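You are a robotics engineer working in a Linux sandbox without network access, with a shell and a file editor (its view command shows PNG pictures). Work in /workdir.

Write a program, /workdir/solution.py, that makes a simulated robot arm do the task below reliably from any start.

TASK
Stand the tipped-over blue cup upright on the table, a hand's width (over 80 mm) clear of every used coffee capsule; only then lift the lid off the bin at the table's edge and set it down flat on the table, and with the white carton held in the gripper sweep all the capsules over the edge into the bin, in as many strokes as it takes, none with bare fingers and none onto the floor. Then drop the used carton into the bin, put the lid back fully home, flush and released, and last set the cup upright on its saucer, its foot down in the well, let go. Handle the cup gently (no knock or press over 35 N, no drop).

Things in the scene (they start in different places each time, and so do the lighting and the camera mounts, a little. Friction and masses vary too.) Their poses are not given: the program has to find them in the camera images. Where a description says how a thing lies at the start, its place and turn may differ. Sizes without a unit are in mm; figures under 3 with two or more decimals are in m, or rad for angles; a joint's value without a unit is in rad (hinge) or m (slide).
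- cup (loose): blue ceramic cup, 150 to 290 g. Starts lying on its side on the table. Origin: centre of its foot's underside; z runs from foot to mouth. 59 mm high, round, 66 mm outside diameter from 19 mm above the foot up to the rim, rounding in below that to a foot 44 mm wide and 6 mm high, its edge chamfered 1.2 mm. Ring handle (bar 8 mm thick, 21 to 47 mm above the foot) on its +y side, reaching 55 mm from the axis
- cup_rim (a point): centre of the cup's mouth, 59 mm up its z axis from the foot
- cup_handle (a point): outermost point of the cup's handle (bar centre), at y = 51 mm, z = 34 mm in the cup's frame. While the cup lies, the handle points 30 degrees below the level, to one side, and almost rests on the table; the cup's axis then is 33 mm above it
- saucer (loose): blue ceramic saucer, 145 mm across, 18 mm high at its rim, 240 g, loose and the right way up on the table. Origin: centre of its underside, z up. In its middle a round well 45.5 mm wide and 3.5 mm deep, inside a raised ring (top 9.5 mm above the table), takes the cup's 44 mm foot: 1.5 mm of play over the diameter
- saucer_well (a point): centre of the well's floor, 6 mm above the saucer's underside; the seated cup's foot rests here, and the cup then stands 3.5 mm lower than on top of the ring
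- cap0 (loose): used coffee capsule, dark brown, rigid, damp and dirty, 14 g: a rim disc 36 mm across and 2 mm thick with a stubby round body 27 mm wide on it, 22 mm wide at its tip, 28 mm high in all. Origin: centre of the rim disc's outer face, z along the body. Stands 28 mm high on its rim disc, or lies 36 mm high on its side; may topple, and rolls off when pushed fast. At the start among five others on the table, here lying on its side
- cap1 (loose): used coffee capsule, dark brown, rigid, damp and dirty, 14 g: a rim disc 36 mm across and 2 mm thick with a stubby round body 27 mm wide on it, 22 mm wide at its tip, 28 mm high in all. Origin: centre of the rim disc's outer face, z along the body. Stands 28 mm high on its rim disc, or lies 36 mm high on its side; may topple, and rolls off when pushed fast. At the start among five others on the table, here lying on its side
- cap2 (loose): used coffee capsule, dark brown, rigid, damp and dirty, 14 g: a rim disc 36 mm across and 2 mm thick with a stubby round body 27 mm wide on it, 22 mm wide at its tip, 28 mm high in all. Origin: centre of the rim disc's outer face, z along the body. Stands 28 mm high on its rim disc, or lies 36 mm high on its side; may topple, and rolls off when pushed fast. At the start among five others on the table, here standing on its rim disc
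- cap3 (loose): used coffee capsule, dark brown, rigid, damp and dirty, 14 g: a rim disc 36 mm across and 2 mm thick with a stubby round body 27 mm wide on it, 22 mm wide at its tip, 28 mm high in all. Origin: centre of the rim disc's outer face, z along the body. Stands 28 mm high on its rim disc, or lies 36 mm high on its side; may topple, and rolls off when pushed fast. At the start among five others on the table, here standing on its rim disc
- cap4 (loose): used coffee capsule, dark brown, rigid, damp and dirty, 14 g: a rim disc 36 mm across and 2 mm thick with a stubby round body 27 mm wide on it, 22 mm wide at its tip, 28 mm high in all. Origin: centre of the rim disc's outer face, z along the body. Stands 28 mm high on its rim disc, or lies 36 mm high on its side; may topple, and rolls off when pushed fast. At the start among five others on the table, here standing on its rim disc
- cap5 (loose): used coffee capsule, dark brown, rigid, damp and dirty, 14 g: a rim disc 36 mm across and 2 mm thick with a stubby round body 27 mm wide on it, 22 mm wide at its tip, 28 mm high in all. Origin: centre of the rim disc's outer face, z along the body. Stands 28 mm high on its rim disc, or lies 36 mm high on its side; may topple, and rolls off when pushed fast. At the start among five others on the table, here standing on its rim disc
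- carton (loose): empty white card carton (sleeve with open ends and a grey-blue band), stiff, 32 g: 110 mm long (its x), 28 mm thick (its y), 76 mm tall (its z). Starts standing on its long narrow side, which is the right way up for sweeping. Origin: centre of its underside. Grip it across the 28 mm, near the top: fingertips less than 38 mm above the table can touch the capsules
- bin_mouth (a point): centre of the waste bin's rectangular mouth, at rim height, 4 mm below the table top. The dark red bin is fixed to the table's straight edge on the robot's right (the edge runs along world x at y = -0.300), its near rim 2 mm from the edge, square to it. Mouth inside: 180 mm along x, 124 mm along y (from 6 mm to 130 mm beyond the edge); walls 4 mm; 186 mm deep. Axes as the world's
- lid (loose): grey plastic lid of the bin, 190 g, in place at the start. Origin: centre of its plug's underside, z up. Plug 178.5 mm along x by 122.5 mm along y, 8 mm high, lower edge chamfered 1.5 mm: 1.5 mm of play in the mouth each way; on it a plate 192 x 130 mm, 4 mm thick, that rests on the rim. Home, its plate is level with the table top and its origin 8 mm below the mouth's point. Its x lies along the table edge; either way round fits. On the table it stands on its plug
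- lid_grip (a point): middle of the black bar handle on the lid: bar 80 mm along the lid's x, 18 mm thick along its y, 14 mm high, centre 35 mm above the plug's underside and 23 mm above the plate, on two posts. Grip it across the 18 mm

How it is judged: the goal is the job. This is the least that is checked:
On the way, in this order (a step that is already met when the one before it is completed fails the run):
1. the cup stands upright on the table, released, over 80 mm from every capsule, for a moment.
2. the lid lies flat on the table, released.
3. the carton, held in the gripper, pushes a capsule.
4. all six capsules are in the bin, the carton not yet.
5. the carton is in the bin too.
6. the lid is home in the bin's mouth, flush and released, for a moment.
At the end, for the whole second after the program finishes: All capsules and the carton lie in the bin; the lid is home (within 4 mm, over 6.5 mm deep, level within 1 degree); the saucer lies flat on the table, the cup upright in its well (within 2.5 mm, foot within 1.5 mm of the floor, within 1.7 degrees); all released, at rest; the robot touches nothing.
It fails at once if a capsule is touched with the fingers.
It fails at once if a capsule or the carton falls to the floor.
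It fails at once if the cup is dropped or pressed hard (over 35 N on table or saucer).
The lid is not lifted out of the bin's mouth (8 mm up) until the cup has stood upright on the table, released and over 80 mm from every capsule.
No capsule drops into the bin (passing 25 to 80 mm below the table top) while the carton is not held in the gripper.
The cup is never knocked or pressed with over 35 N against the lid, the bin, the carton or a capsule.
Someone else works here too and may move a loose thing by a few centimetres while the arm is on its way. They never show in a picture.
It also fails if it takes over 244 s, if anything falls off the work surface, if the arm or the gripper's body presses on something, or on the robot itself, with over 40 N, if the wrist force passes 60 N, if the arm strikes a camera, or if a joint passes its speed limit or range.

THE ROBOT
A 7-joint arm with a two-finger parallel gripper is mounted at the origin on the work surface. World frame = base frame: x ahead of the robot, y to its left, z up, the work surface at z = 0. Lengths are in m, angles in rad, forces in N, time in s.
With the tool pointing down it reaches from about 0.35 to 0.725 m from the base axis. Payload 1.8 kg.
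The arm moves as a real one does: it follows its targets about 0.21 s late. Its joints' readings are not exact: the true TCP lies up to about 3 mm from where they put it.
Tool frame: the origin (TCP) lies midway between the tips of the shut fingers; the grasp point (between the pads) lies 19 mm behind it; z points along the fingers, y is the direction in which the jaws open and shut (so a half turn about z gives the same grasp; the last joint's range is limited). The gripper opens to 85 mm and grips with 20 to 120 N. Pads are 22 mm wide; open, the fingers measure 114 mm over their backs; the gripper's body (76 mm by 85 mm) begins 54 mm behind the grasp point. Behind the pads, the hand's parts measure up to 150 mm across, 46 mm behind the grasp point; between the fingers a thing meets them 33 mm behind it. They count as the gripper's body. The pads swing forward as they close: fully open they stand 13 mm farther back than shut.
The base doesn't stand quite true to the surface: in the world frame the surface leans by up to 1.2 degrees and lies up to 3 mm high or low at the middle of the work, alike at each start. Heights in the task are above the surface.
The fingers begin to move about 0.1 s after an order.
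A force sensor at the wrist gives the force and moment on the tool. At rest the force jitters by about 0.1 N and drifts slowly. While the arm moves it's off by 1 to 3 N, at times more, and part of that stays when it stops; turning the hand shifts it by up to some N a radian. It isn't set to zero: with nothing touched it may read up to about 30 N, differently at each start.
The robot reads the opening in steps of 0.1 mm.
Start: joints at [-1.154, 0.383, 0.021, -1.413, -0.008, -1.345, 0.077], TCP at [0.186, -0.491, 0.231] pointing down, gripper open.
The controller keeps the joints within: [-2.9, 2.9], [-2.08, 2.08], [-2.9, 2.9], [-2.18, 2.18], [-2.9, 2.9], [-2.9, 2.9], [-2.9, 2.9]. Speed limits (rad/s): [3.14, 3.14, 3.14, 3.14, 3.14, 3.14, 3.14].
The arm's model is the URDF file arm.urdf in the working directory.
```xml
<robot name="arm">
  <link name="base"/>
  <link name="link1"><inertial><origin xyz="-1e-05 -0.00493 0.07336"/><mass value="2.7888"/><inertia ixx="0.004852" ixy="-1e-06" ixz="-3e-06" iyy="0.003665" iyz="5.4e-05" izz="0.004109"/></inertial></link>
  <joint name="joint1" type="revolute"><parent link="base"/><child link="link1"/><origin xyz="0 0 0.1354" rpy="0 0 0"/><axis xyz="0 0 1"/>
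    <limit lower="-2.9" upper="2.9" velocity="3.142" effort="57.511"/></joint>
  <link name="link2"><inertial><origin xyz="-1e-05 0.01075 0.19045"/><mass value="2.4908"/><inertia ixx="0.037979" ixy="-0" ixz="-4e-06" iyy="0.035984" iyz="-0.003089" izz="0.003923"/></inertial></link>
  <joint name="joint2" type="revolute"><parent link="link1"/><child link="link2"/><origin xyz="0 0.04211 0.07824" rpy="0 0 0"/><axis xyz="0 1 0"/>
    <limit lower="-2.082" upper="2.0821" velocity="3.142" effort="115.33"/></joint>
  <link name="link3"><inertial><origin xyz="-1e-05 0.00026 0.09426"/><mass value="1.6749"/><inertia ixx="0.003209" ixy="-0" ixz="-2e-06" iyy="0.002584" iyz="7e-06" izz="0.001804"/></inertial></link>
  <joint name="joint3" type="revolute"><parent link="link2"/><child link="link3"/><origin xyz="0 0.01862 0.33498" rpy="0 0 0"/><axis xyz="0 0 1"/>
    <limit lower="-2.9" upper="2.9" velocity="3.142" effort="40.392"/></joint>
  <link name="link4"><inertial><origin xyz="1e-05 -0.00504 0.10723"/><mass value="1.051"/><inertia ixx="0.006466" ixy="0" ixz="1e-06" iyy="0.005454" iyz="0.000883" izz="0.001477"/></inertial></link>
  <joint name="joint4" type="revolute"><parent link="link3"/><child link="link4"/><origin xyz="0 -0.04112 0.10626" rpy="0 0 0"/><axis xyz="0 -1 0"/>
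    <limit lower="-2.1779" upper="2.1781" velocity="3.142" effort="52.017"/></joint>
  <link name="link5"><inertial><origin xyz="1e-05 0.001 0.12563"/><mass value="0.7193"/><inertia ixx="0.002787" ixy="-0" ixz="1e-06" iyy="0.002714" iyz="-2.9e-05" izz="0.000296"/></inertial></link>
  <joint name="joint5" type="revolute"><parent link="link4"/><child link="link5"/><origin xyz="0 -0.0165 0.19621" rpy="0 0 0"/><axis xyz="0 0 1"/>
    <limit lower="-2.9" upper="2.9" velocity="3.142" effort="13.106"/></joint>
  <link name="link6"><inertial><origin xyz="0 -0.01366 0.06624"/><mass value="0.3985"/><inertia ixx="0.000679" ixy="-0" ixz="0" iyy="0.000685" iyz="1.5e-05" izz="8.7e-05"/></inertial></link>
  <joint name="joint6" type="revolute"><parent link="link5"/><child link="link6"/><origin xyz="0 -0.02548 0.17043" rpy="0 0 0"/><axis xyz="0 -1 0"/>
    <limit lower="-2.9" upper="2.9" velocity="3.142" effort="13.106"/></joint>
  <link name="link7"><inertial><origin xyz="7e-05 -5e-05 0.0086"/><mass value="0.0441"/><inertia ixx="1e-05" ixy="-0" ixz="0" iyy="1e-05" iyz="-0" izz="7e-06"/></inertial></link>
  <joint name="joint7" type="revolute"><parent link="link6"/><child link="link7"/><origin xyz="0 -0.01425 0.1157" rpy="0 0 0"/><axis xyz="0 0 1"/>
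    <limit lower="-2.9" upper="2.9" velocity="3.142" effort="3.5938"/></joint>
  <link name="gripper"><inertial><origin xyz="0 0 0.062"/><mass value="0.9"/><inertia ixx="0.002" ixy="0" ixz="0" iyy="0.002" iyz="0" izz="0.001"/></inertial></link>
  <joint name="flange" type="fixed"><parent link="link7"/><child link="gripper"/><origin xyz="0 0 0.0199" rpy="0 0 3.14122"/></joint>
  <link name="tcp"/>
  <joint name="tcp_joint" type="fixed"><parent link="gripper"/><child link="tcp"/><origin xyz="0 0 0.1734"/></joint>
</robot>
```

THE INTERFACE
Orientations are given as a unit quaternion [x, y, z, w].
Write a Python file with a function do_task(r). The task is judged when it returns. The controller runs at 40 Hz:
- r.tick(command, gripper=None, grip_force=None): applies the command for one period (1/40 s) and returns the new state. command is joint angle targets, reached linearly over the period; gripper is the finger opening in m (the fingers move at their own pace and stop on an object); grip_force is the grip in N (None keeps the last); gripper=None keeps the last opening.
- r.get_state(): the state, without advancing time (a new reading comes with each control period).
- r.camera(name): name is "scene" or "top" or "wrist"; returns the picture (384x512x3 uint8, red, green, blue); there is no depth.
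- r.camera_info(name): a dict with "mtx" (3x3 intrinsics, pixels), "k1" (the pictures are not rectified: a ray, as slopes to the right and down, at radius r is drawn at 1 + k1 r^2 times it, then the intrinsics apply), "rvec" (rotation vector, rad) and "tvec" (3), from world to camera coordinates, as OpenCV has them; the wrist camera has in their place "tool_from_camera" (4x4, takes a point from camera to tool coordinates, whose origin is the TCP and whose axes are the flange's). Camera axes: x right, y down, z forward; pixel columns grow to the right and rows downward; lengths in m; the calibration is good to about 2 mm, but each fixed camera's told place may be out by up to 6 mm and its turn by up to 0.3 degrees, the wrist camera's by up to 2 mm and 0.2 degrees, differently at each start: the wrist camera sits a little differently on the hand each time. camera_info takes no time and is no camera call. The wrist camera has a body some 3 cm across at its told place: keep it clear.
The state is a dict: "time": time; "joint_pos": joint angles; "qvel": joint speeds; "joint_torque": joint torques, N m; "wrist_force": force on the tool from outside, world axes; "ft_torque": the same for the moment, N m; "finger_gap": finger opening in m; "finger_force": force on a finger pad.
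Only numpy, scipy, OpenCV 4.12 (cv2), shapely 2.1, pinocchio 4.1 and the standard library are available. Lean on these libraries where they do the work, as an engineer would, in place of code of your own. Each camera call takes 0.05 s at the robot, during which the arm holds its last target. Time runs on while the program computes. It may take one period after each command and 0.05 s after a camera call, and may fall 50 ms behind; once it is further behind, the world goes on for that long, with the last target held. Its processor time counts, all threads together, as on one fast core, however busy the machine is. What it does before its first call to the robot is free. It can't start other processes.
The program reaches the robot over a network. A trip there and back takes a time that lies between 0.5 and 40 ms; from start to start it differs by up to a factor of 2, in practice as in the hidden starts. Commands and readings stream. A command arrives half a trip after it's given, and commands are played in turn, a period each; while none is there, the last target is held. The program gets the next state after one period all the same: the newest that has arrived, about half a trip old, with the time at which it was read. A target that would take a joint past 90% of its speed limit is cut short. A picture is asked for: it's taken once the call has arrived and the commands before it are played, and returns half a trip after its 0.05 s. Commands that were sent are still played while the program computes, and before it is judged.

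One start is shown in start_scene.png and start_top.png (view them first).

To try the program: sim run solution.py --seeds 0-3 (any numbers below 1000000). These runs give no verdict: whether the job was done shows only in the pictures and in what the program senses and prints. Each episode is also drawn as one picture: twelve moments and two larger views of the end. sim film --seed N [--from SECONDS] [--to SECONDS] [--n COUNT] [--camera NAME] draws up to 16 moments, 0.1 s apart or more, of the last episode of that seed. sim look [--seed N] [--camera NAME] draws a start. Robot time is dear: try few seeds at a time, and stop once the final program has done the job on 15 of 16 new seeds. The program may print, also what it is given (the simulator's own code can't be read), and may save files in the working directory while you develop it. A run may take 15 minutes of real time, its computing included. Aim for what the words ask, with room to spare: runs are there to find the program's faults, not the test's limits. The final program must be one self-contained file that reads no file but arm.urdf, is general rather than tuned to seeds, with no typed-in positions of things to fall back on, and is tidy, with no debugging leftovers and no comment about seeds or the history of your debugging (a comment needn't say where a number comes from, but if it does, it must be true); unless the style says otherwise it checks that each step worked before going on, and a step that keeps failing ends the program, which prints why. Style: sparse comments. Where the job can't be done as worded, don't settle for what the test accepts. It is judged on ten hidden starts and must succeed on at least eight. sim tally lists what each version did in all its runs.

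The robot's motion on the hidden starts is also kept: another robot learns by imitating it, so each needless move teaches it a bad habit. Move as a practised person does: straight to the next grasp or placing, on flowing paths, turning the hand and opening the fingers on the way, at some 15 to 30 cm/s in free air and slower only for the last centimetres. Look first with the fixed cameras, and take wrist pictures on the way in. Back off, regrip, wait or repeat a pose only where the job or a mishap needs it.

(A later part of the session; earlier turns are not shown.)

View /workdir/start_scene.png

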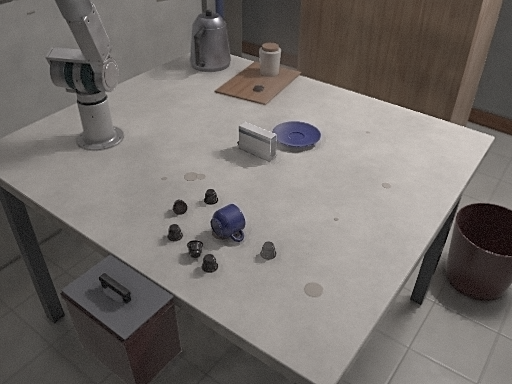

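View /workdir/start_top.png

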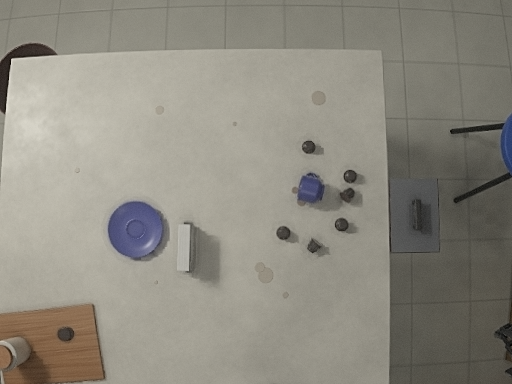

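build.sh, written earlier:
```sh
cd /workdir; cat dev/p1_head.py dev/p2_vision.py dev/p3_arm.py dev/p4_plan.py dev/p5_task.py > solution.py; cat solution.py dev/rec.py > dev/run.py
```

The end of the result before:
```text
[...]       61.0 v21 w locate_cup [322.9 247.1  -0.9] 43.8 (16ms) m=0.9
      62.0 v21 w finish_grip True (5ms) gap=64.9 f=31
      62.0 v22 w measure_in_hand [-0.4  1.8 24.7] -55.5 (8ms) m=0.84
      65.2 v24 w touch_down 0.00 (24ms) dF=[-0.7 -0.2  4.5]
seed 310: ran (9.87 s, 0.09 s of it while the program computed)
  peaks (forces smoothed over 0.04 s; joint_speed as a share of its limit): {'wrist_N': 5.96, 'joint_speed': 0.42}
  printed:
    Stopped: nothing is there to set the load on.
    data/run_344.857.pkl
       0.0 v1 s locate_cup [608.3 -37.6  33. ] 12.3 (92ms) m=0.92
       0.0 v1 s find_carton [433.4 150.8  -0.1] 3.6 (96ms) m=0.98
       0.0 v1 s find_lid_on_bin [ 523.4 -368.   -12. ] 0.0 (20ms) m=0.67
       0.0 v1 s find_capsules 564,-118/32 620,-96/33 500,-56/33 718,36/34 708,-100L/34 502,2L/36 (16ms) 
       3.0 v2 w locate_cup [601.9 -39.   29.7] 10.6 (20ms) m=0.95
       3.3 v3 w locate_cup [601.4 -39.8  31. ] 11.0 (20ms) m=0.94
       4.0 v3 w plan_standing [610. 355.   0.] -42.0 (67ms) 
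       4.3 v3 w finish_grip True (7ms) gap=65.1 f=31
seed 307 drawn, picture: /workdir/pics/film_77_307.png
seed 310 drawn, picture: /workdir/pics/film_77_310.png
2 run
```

```bash
cd /workdir; python3 dev/show.py data/run_348.379.pkl 13,14 1.7; python3 - <<'E'
import pickle
exec(open("solution.py").read());np.set_printoptions(precision=1,suppress=True,linewidth=200)
K=Kinematics();R=pickle.load(open("data/run_344.857.pkl","rb"))
for q,s in R["ticks"][::2]:
    if s["time"]>7.2:print(round(s["time"],2),round(K.forward(np.array(s["joint_pos"]))[2,3]*1e3,1),np.array(s["wrist_force"]),np.array(s["ft_torque"])*10,round(s["finger_gap"]*1e3,1),round(s["finger_force"]))
E
```

View /workdir/dev/z.png

View /workdir/pics/part_6_307.png

```text
7.24 63.8 [ 3.4 -6.  -2.6] [-9.7 -2.8 -0.7] 65.1 31
7.29 58.3 [ 4.1 -5.2 -1.9] [-8.8 -2.9 -0.9] 65.1 31
7.34 53.9 [ 4.1 -4.2 -1.8] [-8.4 -2.9 -0.8] 65.1 31
7.39 49.5 [ 4.2 -4.8 -2.7] [-9.1 -3.1 -0.9] 65.1 31
7.44 46.5 [ 3.3 -4.4 -1.8] [-9.  -2.6 -0.8] 65.1 31
7.49 44.5 [ 2.9 -4.2 -0.8] [-8.5 -2.7 -1. ] 65.1 31
7.54 42.7 [ 3.4 -5.  -0.9] [-8.7 -2.8 -0.9] 65.1 31
7.59 41.3 [ 4.  -5.5 -0.9] [-9.  -2.8 -0.8] 65.1 31
7.64 40.3 [ 3.9 -6.  -1.3] [-8.5 -2.6 -0.9] 65.1 31
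7.69 39.3 [ 3.4 -5.8 -0.7] [-8.4 -2.7 -0.9] 65.1 31
7.74 37.7 [ 3.9 -6.  -1. ] [-8.9 -2.5 -1. ] 65.1 31
7.79 36.2 [ 3.3 -5.5 -1.2] [-9.1 -2.7 -0.7] 65.1 31
7.84 35.5 [ 3.9 -5.3 -1.3] [-8.9 -2.7 -1.1] 65.1 31
7.89 34.8 [ 3.9 -5.  -0.7] [-8.8 -2.7 -1. ] 65.1 31
7.94 34.0 [ 3.9 -5.5 -1.3] [-8.9 -2.6 -0.9] 65.1 31
7.99 33.4 [ 3.7 -5.2 -0.9] [-8.7 -2.7 -0.9] 65.1 31
8.04 32.7 [ 3.5 -5.2 -1.1] [-8.7 -2.7 -0.8] 65.1 31
8.09 32.1 [ 3.8 -5.5 -0.8] [-8.8 -2.7 -0.8] 65.1 31
8.14 31.6 [ 3.8 -5.3 -1.3] [-8.8 -2.7 -0.8] 65.1 31
8.19 31.1 [ 4.  -5.2 -1. ] [-8.9 -2.8 -0.9] 65.1 31
8.24 30.6 [ 3.3 -5.4 -1.1] [-8.8 -2.8 -0.9] 65.1 31
8.29 29.9 [ 3.5 -5.6 -0.6] [-8.9 -2.8 -1. ] 65.1 31
8.34 29.3 [ 3.5 -5.6 -0.6] [-8.8 -2.8 -1. ] 65.1 31
8.39 28.7 [ 3.9 -5.3 -0.8] [-8.8 -2.8 -0.9] 65.1 31
8.44 28.5 [ 3.6 -6.  -0.1] [-8.  -2.4 -0.7] 65.1 31
8.49 28.5 [ 3.4 -5.7  0.5] [-7.  -1.8 -0.5] 65.1 31
8.54 28.5 [ 3.5 -6.   1.7] [-6.  -1.2 -0.1] 65.1 31
```

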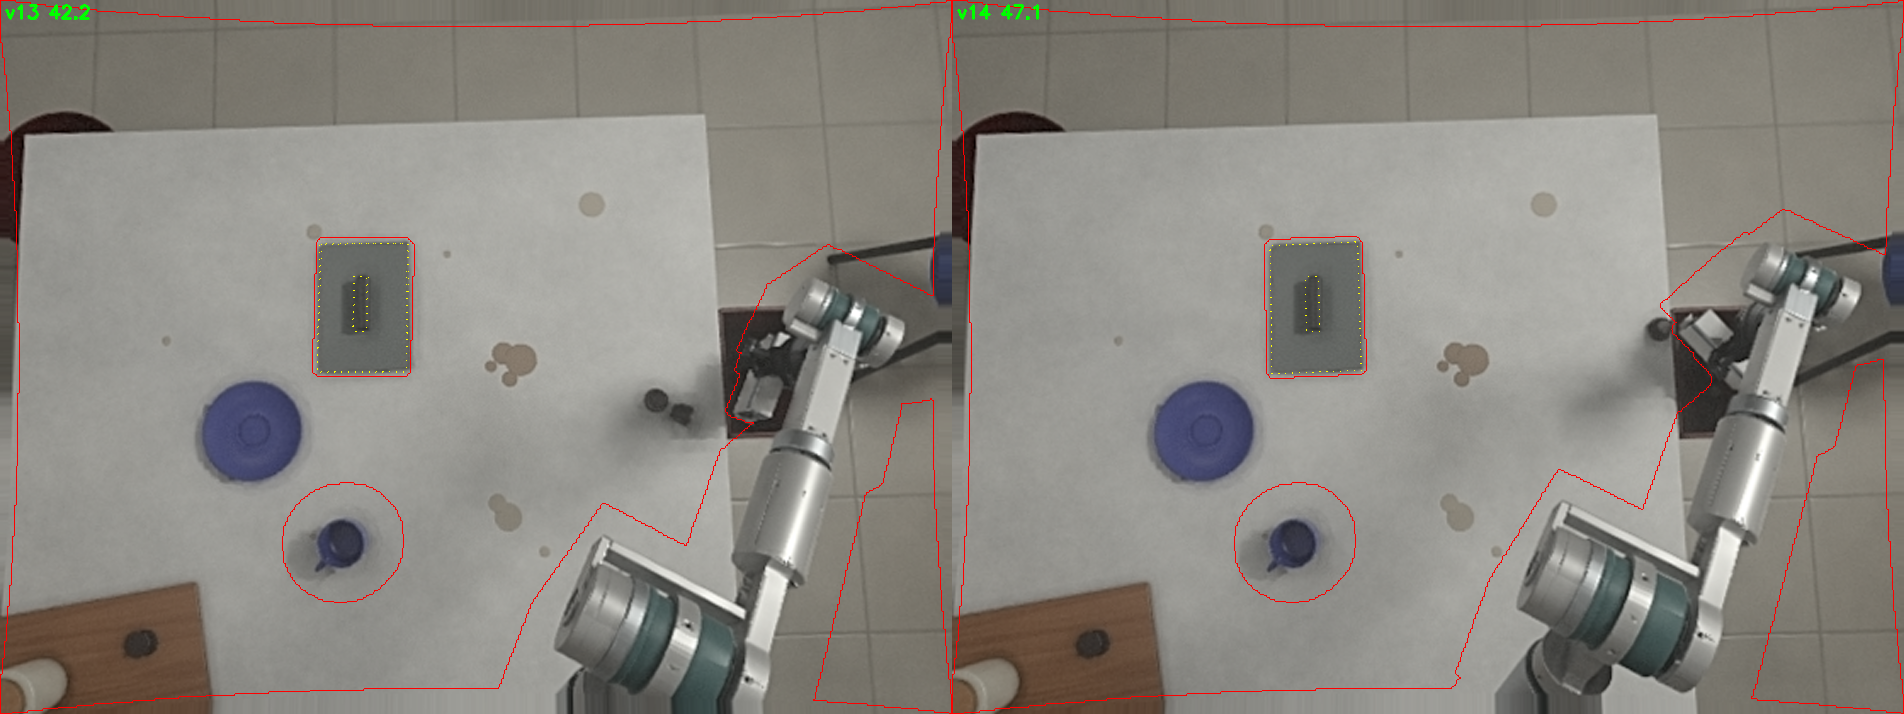

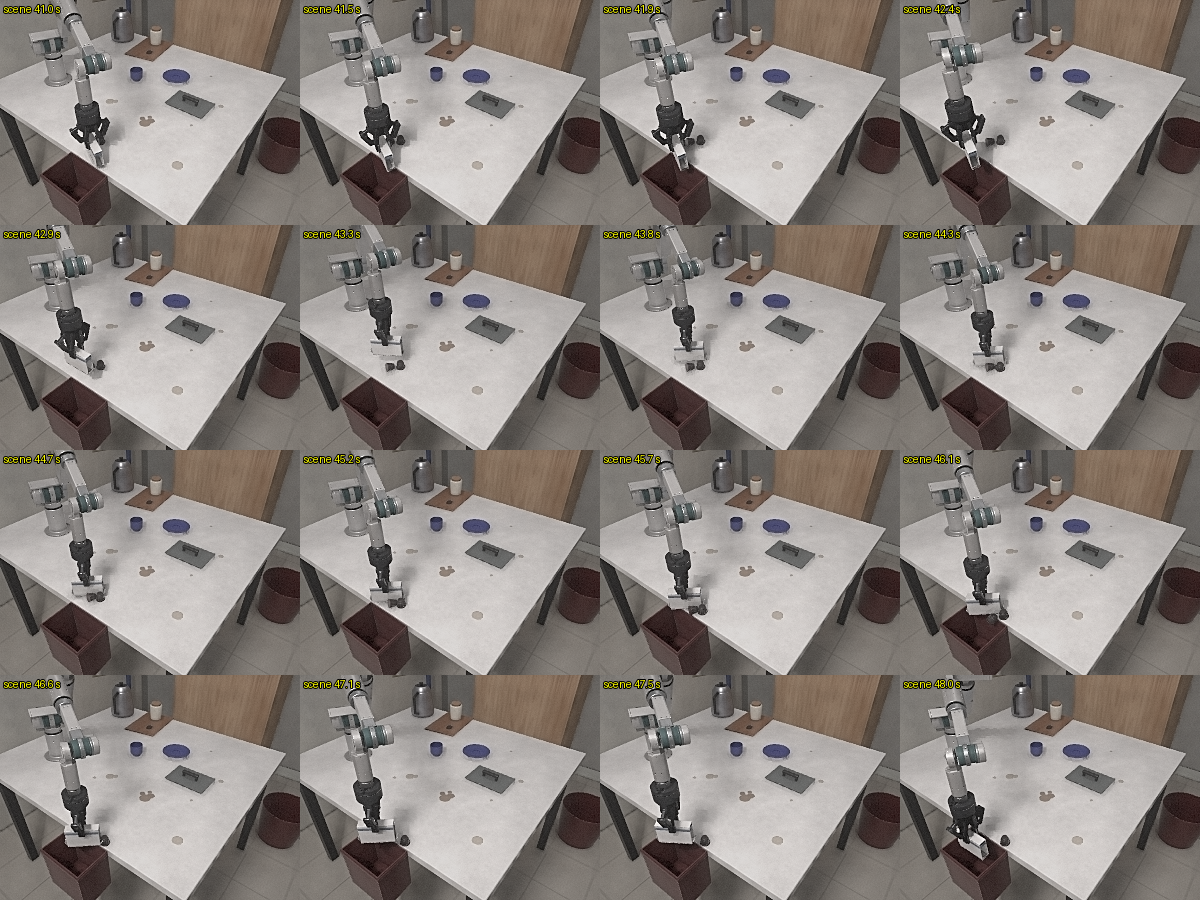

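```bash
cd /workdir; cat > dev/caps.py <<'E'
import pickle,glob,re
src=open("solution.py").read().replace("darkest > 0.72","darkest > 0.82");exec(src)
def feat(view,place):
    rays, radii = lathe([(1, 0)], 32), np.arange(0.008, 0.025, 0.0005)
    s = view.project(np.r_[place, 0.006] + rays[:, None] * radii[:, None]).astype(np.float32)
    ok=cv2.remap(view.clear,s,None,0).all(1)
    p = np.log(cv2.remap(view.grey, s, None, cv2.INTER_LINEAR) + 5)
    st=(p[:,10:]-p[:,:-10]).max(1)
    return np.percentile(st,25),np.median(st)
rows=[];tiles=[]
for f in sorted(glob.glob("data/run_*.pkl")):
    R=pickle.load(open(f,"rb"));base=None
    for t,i,e in R["ev"]:
        if not e.startswith("find_capsules"):continue
        if i==1:i=0
        d=R["views"][i];v=View(d["image"],d["P"],d["clear"],None)
        cs=find_capsules(v,np.array([.55,-.05]),.27)
        if base is None:base=cs[5].shade;b2=np.median([feat(v,c.place)[1] for c in cs[:6]])
        tab=np.median(v.from_above(v.rgb[0],shift(.55,0),50,.005))
        for c in cs:
            a=v.from_above(v.rgb[0],shift(*c.place,.012),4,.002).mean()/tab
            rows.append((c.shade-base,c.shade,a,a-base,*feat(v,c.place),feat(v,c.place)[1]/b2,f[9:16],i,(c.place*1e3).round()))
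            tiles.append(np.dstack([v.from_above(x,shift(*c.place,.012),45,.001) for x in v.rgb[::-1]]).astype(np.uint8))
o=sorted(range(len(rows)),key=lambda k:rows[k][0]);real=[rows[k] for k in o if rows[k][0]<=.03]
print(len(real),"real: pct",np.percentile([r[:7] for r in real],[0,2,50,98,100],axis=0).round(2),sep="\n")
o=[k for k in o if rows[k][0]>.03][:60];out=[]
for n,k in enumerate(o):
    print(n,*[round(float(x),2) for x in rows[k][:7]],*rows[k][7:]);im=cv2.resize(tiles[k],(150,150));cv2.putText(im,str(n),(3,15),0,.5,(0,255,255),1);out.append(im)
out+=[out[0]*0]*(-len(out)%12);cv2.imwrite("dev/z.png",np.vstack([np.hstack(out[i:i+12]) for i in range(0,len(out),12)]))
E
python3 dev/caps.py
```

View /workdir/dev/z.png

```text
345
real: pct
[[-0.21  0.31  0.23 -0.23  0.04  0.09  0.08]
 [-0.15  0.33  0.24 -0.14  0.36  0.47  0.61]
 [-0.02  0.36  0.35 -0.03  0.83  1.    0.97]
 [ 0.01  0.53  0.56  0.04  1.28  1.68  1.56]
 [ 0.03  0.55  0.62  0.07  1.38  1.84  2.02]]
0 0.04 0.53 0.41 -0.08 0.08 0.3 0.41 330.957 0 [638.  10.]
1 0.05 0.6 0.56 0.01 0.43 0.52 0.88 336.539 13 [ 408. -118.]
2 0.05 0.41 0.39 0.02 0.37 0.55 0.48 340.933 6 [ 324. -176.]
3 0.08 0.45 0.34 -0.03 0.3 0.39 0.36 346.821 6 [ 340. -186.]
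4 0.09 0.46 0.46 0.09 0.12 0.22 0.21 346.821 10 [ 280. -128.]
5 0.11 0.55 0.38 -0.05 0.4 0.53 0.66 348.379 14 [ 606. -280.]
6 0.12 0.49 0.34 -0.02 0.07 0.16 0.14 340.933 6 [ 296. -204.]
7 0.12 0.55 0.45 0.02 0.18 0.32 0.29 347.086 7 [ 338. -176.]
8 0.13 0.52 0.25 -0.15 1.1 1.34 1.45 331.375 10 [424.  72.]
9 0.14 0.57 0.6 0.17 0.07 0.13 0.12 347.086 12 [ 280. -190.]
10 0.14 0.57 0.6 0.17 0.1 0.15 0.14 347.086 14 [ 280. -134.]
11 0.15 0.56 0.48 0.06 0.07 0.11 0.1 333.036 12 [542. 216.]
12 0.15 0.57 0.5 0.08 0.07 0.1 0.09 333.036 13 [556. 206.]
13 0.16 0.57 0.5 0.09 0.08 0.11 0.1 333.036 11 [556. 206.]
14 0.16 0.59 0.53 0.1 0.1 0.13 0.12 347.086 12 [580. 220.]
15 0.16 0.59 0.52 0.1 0.09 0.13 0.12 347.086 14 [578. 220.]
16 0.16 0.59 0.53 0.1 0.09 0.11 0.11 347.086 13 [578. 220.]
17 0.16 0.59 0.53 0.1 0.08 0.11 0.1 347.086 7 [578. 220.]
18 0.16 0.59 0.56 0.13 0.05 0.13 0.12 347.086 12 [ 294. -164.]
19 0.16 0.59 0.52 0.1 0.08 0.13 0.12 347.086 11 [580. 220.]
20 0.17 0.59 0.52 0.1 0.07 0.1 0.09 333.036 7 [558. 206.]
21 0.18 0.59 0.56 0.15 0.04 0.06 0.05 333.036 12 [558. 192.]
22 0.18 0.55 0.46 0.09 0.26 0.38 0.35 346.821 6 [ 358. -164.]
23 0.18 0.61 0.51 0.08 0.06 0.14 0.13 347.086 10 [582. 220.]
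24 0.19 0.62 0.47 0.05 0.11 0.24 0.22 347.086 7 [ 324. -202.]
25 0.2 0.75 0.88 0.32 0.06 0.34 0.56 336.539 7 [544. -82.]
26 0.2 0.75 0.55 -0.0 0.11 0.33 0.54 336.539 0 [542. -64.]
27 0.2 0.75 0.8 0.24 0.06 0.33 0.55 336.539 10 [544. -82.]
28 0.2 0.75 0.81 0.26 0.07 0.32 0.54 336.539 11 [544. -82.]
29 0.2 0.75 0.81 0.26 0.05 0.33 0.55 336.539 12 [544. -82.]
30 0.2 0.75 0.81 0.25 0.05 0.32 0.54 336.539 14 [544. -82.]
31 0.2 0.75 0.82 0.26 0.07 0.33 0.55 336.539 13 [544. -82.]
32 0.2 0.57 0.4 0.03 0.1 0.3 0.27 346.821 6 [ 330. -214.]
33 0.2 0.63 0.65 0.22 0.09 0.11 0.1 347.086 7 [392. 174.]
34 0.2 0.57 0.51 0.14 0.18 0.28 0.26 346.821 10 [ 300. -108.]
35 0.2 0.62 0.62 0.21 0.05 0.1 0.09 333.036 11 [550. 178.]
36 0.21 0.62 0.62 0.2 0.03 0.06 0.05 333.036 13 [544. 180.]
37 0.21 0.63 0.67 0.24 0.03 0.06 0.05 347.086 12 [554. 208.]
38 0.21 0.64 0.45 0.02 0.03 0.1 0.09 347.086 7 [ 304. -224.]
39 0.21 0.64 0.67 0.24 0.0 0.06 0.05 347.086 13 [552. 208.]
40 0.21 0.64 0.67 0.24 0.02 0.06 0.05 347.086 11 [554. 208.]
41 0.21 0.64 0.66 0.24 0.02 0.05 0.05 347.086 7 [552. 208.]
42 0.21 0.64 0.67 0.24 0.03 0.05 0.05 347.086 14 [552. 208.]
43 0.21 0.63 0.64 0.23 0.04 0.08 0.07 333.036 7 [546. 180.]
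44 0.22 0.66 0.46 0.02 0.54 0.88 1.09 348.379 10 [484. 100.]
45 0.23 0.72 0.7 0.21 0.07 0.14 0.19 330.957 7 [478. 148.]
46 0.23 0.65 0.51 0.09 0.33 0.44 0.41 347.086 13 [ 280. -118.]
47 0.23 0.78 0.92 0.36 0.01 0.1 0.17 336.539 7 [ 530. -108.]
48 0.23 0.78 0.84 0.28 0.02 0.1 0.16 336.539 10 [ 530. -108.]
49 0.23 0.78 0.85 0.29 0.01 0.09 0.15 336.539 14 [ 530. -108.]
50 0.23 0.78 0.86 0.3 0.01 0.09 0.15 336.539 13 [ 530. -108.]
51 0.23 0.78 0.85 0.29 0.01 0.09 0.16 336.539 12 [ 530. -108.]
52 0.23 0.78 0.85 0.3 0.01 0.1 0.17 336.539 11 [ 530. -108.]
53 0.23 0.65 0.64 0.22 0.04 0.08 0.07 333.036 0 [ 574. -120.]
54 0.24 0.79 0.82 0.26 0.04 0.31 0.52 336.539 10 [508. -80.]
55 0.24 0.66 0.46 0.03 0.11 0.17 0.16 347.086 0 [548. -88.]
56 0.24 0.79 0.91 0.35 0.02 0.21 0.35 336.539 7 [512. -86.]
57 0.24 0.79 0.84 0.28 0.02 0.21 0.36 336.539 12 [512. -86.]
58 0.24 0.79 0.82 0.27 0.04 0.31 0.51 336.539 14 [508. -80.]
59 0.24 0.79 0.83 0.27 0.03 0.3 0.51 336.539 11 [508. -80.]
```

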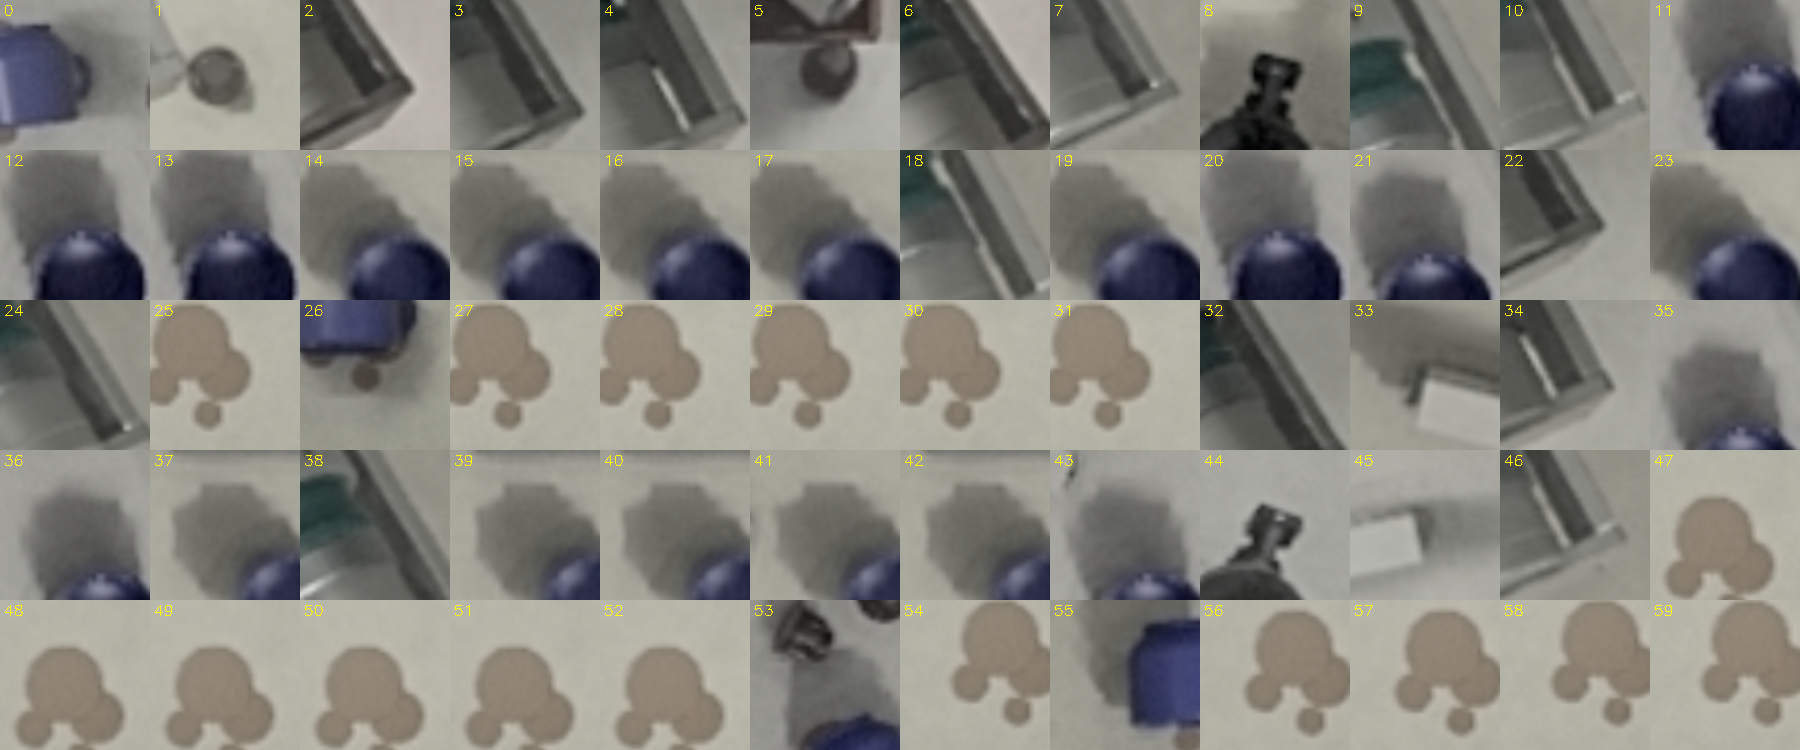

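```bash
cd /workdir; cat > dev/caps.py <<'E'
import pickle,glob,re
src=open("dev/offline.py").read().split("for k in")[0].replace('open("solution.py").read()','open("dev/v10.py").read().replace("darkest > 0.72","darkest > 0.82")');exec(src)
np.set_printoptions(precision=2)
def feat(view,place):
    rays, radii = lathe([(1, 0)], 32), np.arange(0.008, 0.025, 0.0005)
    s = view.project(np.r_[place, 0.006] + rays[:, None] * radii[:, None]).astype(np.float32)
    p = np.log(cv2.remap(view.rgb[0], s, None, cv2.INTER_LINEAR) + 5)
    st=(p[:,6:]-p[:,:-6]).max(1)
    return np.median(st)
rows=[];tiles=[];views=[]
for f in sorted(glob.glob("data/run_*.pkl")):
    R=pickle.load(open(f,"rb"))
    for t,i,e in R["ev"]:
        if e.startswith("find_capsules") and i>1 and f[9:16] not in("340.933","346.821","347.086"):
            d=R["views"][i];views.append((f[9:16],i,View(d["image"],d["P"],d["clear"],None)))
fc=find_capsules
for k in range(30):
    def grab(v,*a):views.append(("start",k,v));return fc(v,*a)
    find_capsules=grab;Job(Fake(pickle.load(open(f"data/start{k}.pkl","rb"))))
for f,i,v in views:
    for c in fc(v,np.array([.55,-.05]),.27):
        rows.append((c.shade,feat(v,c.place),f,i,(c.place*1e3).round()))
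        tiles.append(np.dstack([v.from_above(x,shift(*c.place,.012),45,.001) for x in v.rgb[::-1]]).astype(np.uint8))
im=np.full((700,900,3),255,np.uint8)
for x in np.arange(.3,.85,.1):cv2.line(im,(int((x-.25)*1500),0),(int((x-.25)*1500),700),(200,)*3);cv2.putText(im,f"{x:.1f}",(int((x-.25)*1500),15),0,.5,0)
for y in np.arange(0,1.3,.1):cv2.line(im,(0,int(690-y*500)),(900,int(690-y*500)),(200,)*3);cv2.putText(im,f"{y:.1f}",(0,int(690-y*500)),0,.5,0)
for r in rows:cv2.circle(im,(int((r[0]-.25)*1500),int(690-r[1]*500)),2,(0,0,200),-1)
o=sorted([k for k,r in enumerate(rows) if r[0]<.735 and .13<r[1] and (r[1]<.48 or r[0]>.56) or r[0]<.55 and r[1]<.48],key=lambda k:rows[k][1])[:56];out=[]
for n,k in enumerate(o):
    t=cv2.resize(tiles[k],(100,100));cv2.putText(t,f"{rows[k][0]:.2f} {rows[k][1]:.2f}",(3,12),0,.45,(0,255,255),1);out.append(t)
out+=[out[0]*0]*(56-len(out));cv2.imwrite("dev/z.png",np.hstack([im,np.vstack([np.hstack(out[i:i+8]) for i in range(0,56,8)])]))
E
python3 dev/caps.py
```

View /workdir/dev/z.png

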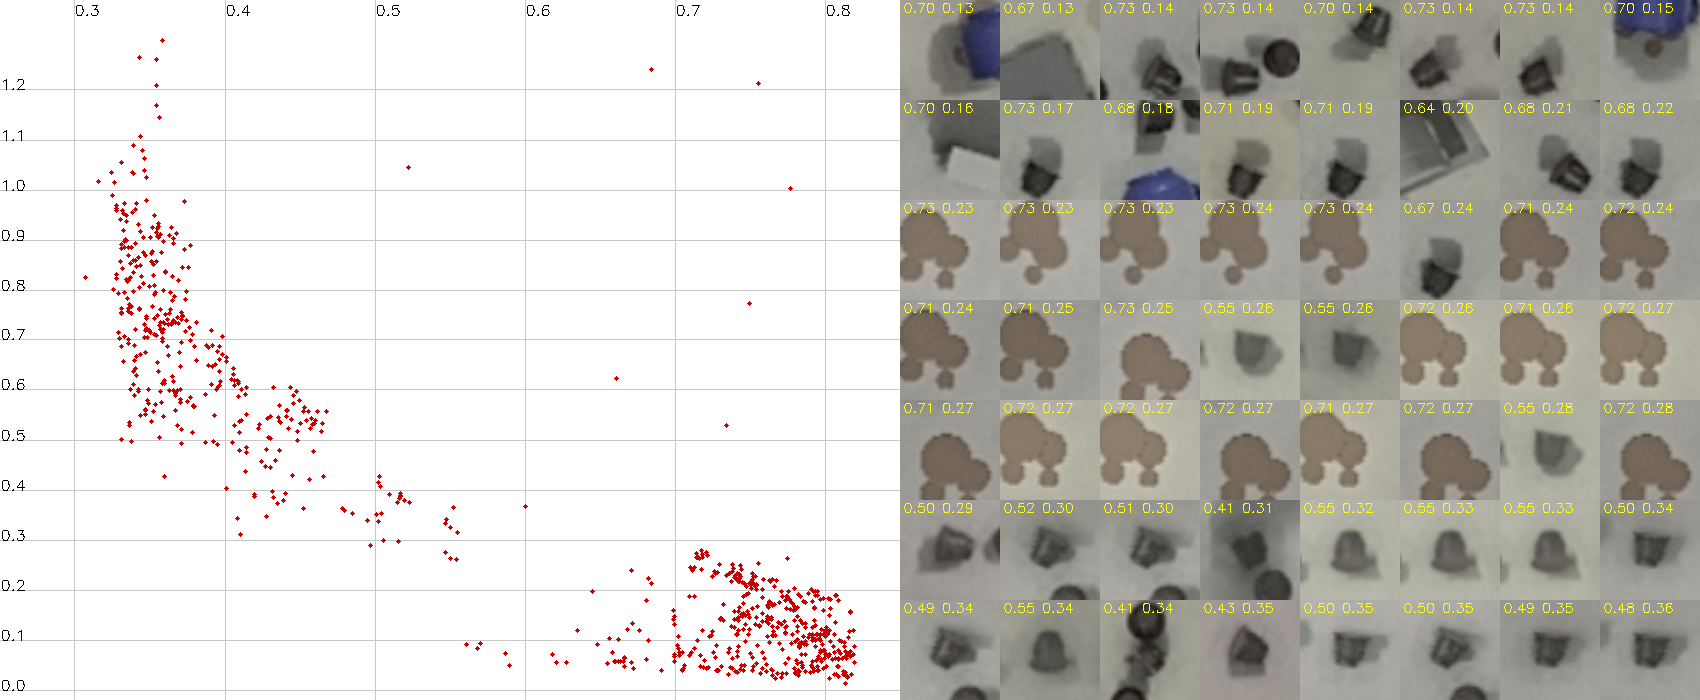

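```bash
cd /workdir; cp solution.py dev/v11.py; python3 - <<'E'
import sys;sys.path.insert(0,"dev");from ed import *
sub("dev/p2_vision.py",('''# Shade is the brightness as a share of the table's.
Capsule = namedtuple("Capsule", "place lying shade")''','''# Faintness is low for a dark patch with a crisp edge, and high for a shadow or a stain.
Capsule = namedtuple("Capsule", "place lying faintness")'''),
('''def out_of_round(view, place):
    """How far (m) the outline of a dark patch strays from a circle."""''','''def describe_capsule(view, place, shade):
    """Judge a dark patch by its edge. One that is not round counts as lying."""'''),
('''    edge = radii[3 + np.argmax(profile[:, 6:] - profile[:, :-6], axis=1)]
    circle = rays + UP
    return np.percentile(np.abs(edge - circle @ np.linalg.lstsq(circle, edge, rcond=None)[0]), 70)
''','''    rise = profile[:, 6:] - profile[:, :-6]
    edge, circle = radii[3 + rise.argmax(axis=1)], rays + UP
    stray = np.percentile(np.abs(edge - circle @ np.linalg.lstsq(circle, edge, rcond=None)[0]), 70)
    return Capsule(place, stray > 0.0011, shade - min(np.median(rise.max(axis=1)), 0.3))
'''),
("np.log(cv2.remap(view.grey, samples","np.log(cv2.remap(view.rgb[0], samples"),
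('''about a centre, darkest first. Any that is not round counts as lying."""''','''about a centre, the most distinct first."""'''),
("darkest > 0.72","darkest > 0.7"),
('''        place = centre + step * (np.array([u, v]) - half)
        found.append(Capsule(place, out_of_round(view, place) > 0.0011, darkest))
''','''        found.append(describe_capsule(view, centre + step * (np.array([u, v]) - half), darkest))
'''),("1, -1)\n    return found\n","1, -1)\n    return sorted(found, key=lambda capsule: capsule.faintness)\n"))
sub("dev/p5_task.py",("self.lightest_capsule = max(self.capsules[-1].shade + 0.08, 0.55)","self.faintest_capsule = np.clip(self.capsules[-1].faintness + 0.17, 0.36, 0.44)"),
("c.shade < self.lightest_capsule","c.faintness < self.faintest_capsule"))
sub("dev/p3_arm.py",("box((-0.04, 0.095), (-0.043, 0.043)","box((-0.04, 0.115), (-0.043, 0.043)"),("Way(raised(goal, -0.009), TOUCH)","Way(raised(goal, -0.018), TOUCH)"))
sub("dev/rec.py",("c.shade","c.faintness"));sub("dev/offline.py",("].shade","].faintness"))
E
sh dev/build.sh; cat > dev/caps2.py <<'E'
import pickle,glob
src=open("dev/offline.py").read().split("for k in")[0]
A={};exec(src,A);B={};exec(src.replace("solution.py","dev/v11.py"),B);np=A["np"]
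nd=0;nl=[0,0];mx=[]
for k in range(30):
    d=pickle.load(open(f"data/start{k}.pkl","rb"));a,b=(G["Job"](G["Fake"](d)).capsules for G in(A,B))
    key=lambda c:tuple(c.place);a2,b2=sorted(a,key=key),sorted(b,key=key)
    assert all(np.allclose(x.place,y.place) for x,y in zip(a2,b2)),k
    nd+=sum(x.lying!=y.lying for x,y in zip(a2,b2));nl[0]+=sum(x.lying for x in a);nl[1]+=sum(x.lying for x in b);mx.append(round(a[-1].faintness,2))
print(nd,nl,mx)
# replay the in-run top pictures with the present masks
for f in sorted(glob.glob("data/run_*.pkl")):
    R=pickle.load(open(f,"rb"));o=[];T=np.array([s["time"] for _,s in R["ticks"]]);K=A["Kinematics"]()
    for t,i,e in R["ev"]:
        if e.startswith("find_capsules") and i>1:
            d=R["views"][i];v=A["View"](d["image"],d["P"],d["clear"].copy(),None)
            v.cover(A["apply"](d["tool"],A["box"]((-0.04, 0.115), (-0.043, 0.043), (-0.18, -0.07))),1)
            for c in K.link_corners(np.array(R["ticks"][np.abs(T-d["t"]).argmin()][1]["joint_pos"])):v.cover(c,1)
            cs=A["find_capsules"](v,np.array([.55,-.05]),.29);y=[c.faintness for c in cs if c.faintness<.36];n=[c.faintness for c in cs if c.faintness>=.36]
            o.append(f"{len(y)}({max(y,default=0):.2f}|{min(n,default=1):.2f})")
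    print(f[9:16],*o)
exec(open("solution.py").read())
for l in(True,False):print(plan_stroke([Capsule(np.array([.605,-.28]),l,0)],.5485,[]))
E
python3 dev/caps2.py
```

```text
2 [np.int64(62), np.int64(60)] [0.1, 0.07, 0.11, 0.07, 0.13, 0.05, 0.19, 0.09, 0.07, 0.09, 0.16, 0.08, 0.06, 0.13, 0.15, 0.07, 0.07, 0.17, 0.08, 0.13, np.float32(0.29), 0.12, 0.11, 0.15, 0.07, np.float32(0.21), 0.09, 0.1, 0.11, 0.09]
330.957 6(0.21|1.00) 6(0.20|1.00) 4(0.22|1.00) 2(0.19|1.00) 0(0.00|1.00)
331.375 6(0.10|0.60) 7(0.22|0.56) 4(0.09|0.61) 3(0.10|0.60) 2(0.11|0.54) 0(0.00|0.55)
333.036 6(0.10|0.42) 6(0.11|1.00) 4(0.10|0.38) 3(0.05|0.39) 1(0.36|0.38)
335.654 6(0.07|1.00) 6(0.08|1.00) 3(0.08|1.00) 0(0.00|1.00)
336.539 6(0.27|1.00) 6(0.29|1.00) 4(0.25|1.00) 3(0.22|1.00) 1(0.22|0.37) 0(0.00|1.00)
339.768 6(0.06|0.46) 6(0.07|1.00) 4(0.06|0.46) 2(0.06|0.43) 0(0.00|1.00)
340.083 6(0.07|1.00) 6(0.07|1.00) 3(0.07|1.00) 0(0.00|1.00)
340.762 6(0.07|0.40) 6(0.07|1.00) 4(0.07|0.39) 2(0.07|0.40) 1(0.07|0.39) 0(0.00|0.43)
340.855 6(0.11|1.00) 6(0.11|1.00) 4(0.11|1.00) 2(0.07|1.00) 0(0.00|1.00)
340.933 6(0.08|0.58) 6(0.08|1.00) 4(0.06|0.47) 2(0.06|1.00) 0(0.00|1.00)
344.857
346.821 6(0.07|1.00) 6(0.07|0.41) 3(0.07|1.00) 1(0.06|1.00) 0(0.00|1.00)
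347.086 6(0.12|0.46) 6(0.12|1.00) 3(0.12|0.46) 2(0.11|0.47) 1(0.04|0.47) 0(0.00|0.48)
348.379 6(0.15|1.00) 6(0.15|0.36) 3(0.14|1.00) 2(0.14|1.00) 2(0.14|0.63) 1(0.25|1.00)
350.353 6(0.06|1.00) 6(0.07|0.39) 4(0.05|1.00) 3(0.06|1.00) 1(0.05|1.00) 0(0.00|1.00)
Stroke(heading=-0.8726646259971648, start=array([ 1., -0.]), end=array([ 1., -0.]), moved=[0])
Stroke(heading=-0.2617993877991494, start=array([ 1., -0.]), end=array([ 1., -0.]), moved=[0])
```

```bash
cd /workdir; cat > dev/caps3.py <<'E'
import pickle,glob
exec(open("solution.py").read());K=Kinematics();out=[]
for f in sorted(glob.glob("data/run_*.pkl")):
    R=pickle.load(open(f,"rb"));T=np.array([s["time"] for _,s in R["ticks"]])
    for t,i,e in R["ev"]:
        if e.startswith("find_capsules") and i>1:
            d=R["views"][i];v=View(d["image"],d["P"],d["clear"].copy(),None)
            v.cover(apply(d["tool"],box((-0.04, 0.115), (-0.043, 0.043), (-0.18, -0.07))),1)
            for c in K.link_corners(np.array(R["ticks"][np.abs(T-d["t"]).argmin()][1]["joint_pos"])):v.cover(c,1)
            for n,c in enumerate(find_capsules(v,np.array([.55,-.05]),.29)):
                if .3<c.faintness<.48 or n>5 and c.faintness<.48:
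                    P=shift(*c.place,.012);im=np.dstack([v.from_above(x,P,110,.0007) for x in v.rgb[::-1]]).astype(np.uint8)
                    cv2.drawContours(im,cv2.findContours(v.from_above(v.clear,P,110,.0007),cv2.RETR_LIST,1)[0],-1,(0,0,255));cv2.circle(im,(110,110),3,(0,255,0))
                    cv2.putText(im,f"{f[9:16]} {i} {c.faintness:.2f}",(3,14),0,.5,(0,255,255));cv2.putText(im,f"{c.place[0]*1e3:.0f},{c.place[1]*1e3:.0f}",(3,30),0,.5,(0,255,255));out.append(im)
out+=[out[0]*0]*(-len(out)%8);cv2.imwrite("dev/z.png",np.vstack([np.hstack(out[i:i+8]) for i in range(0,len(out),8)]))
E
python3 dev/caps3.py
```

View /workdir/dev/z.png

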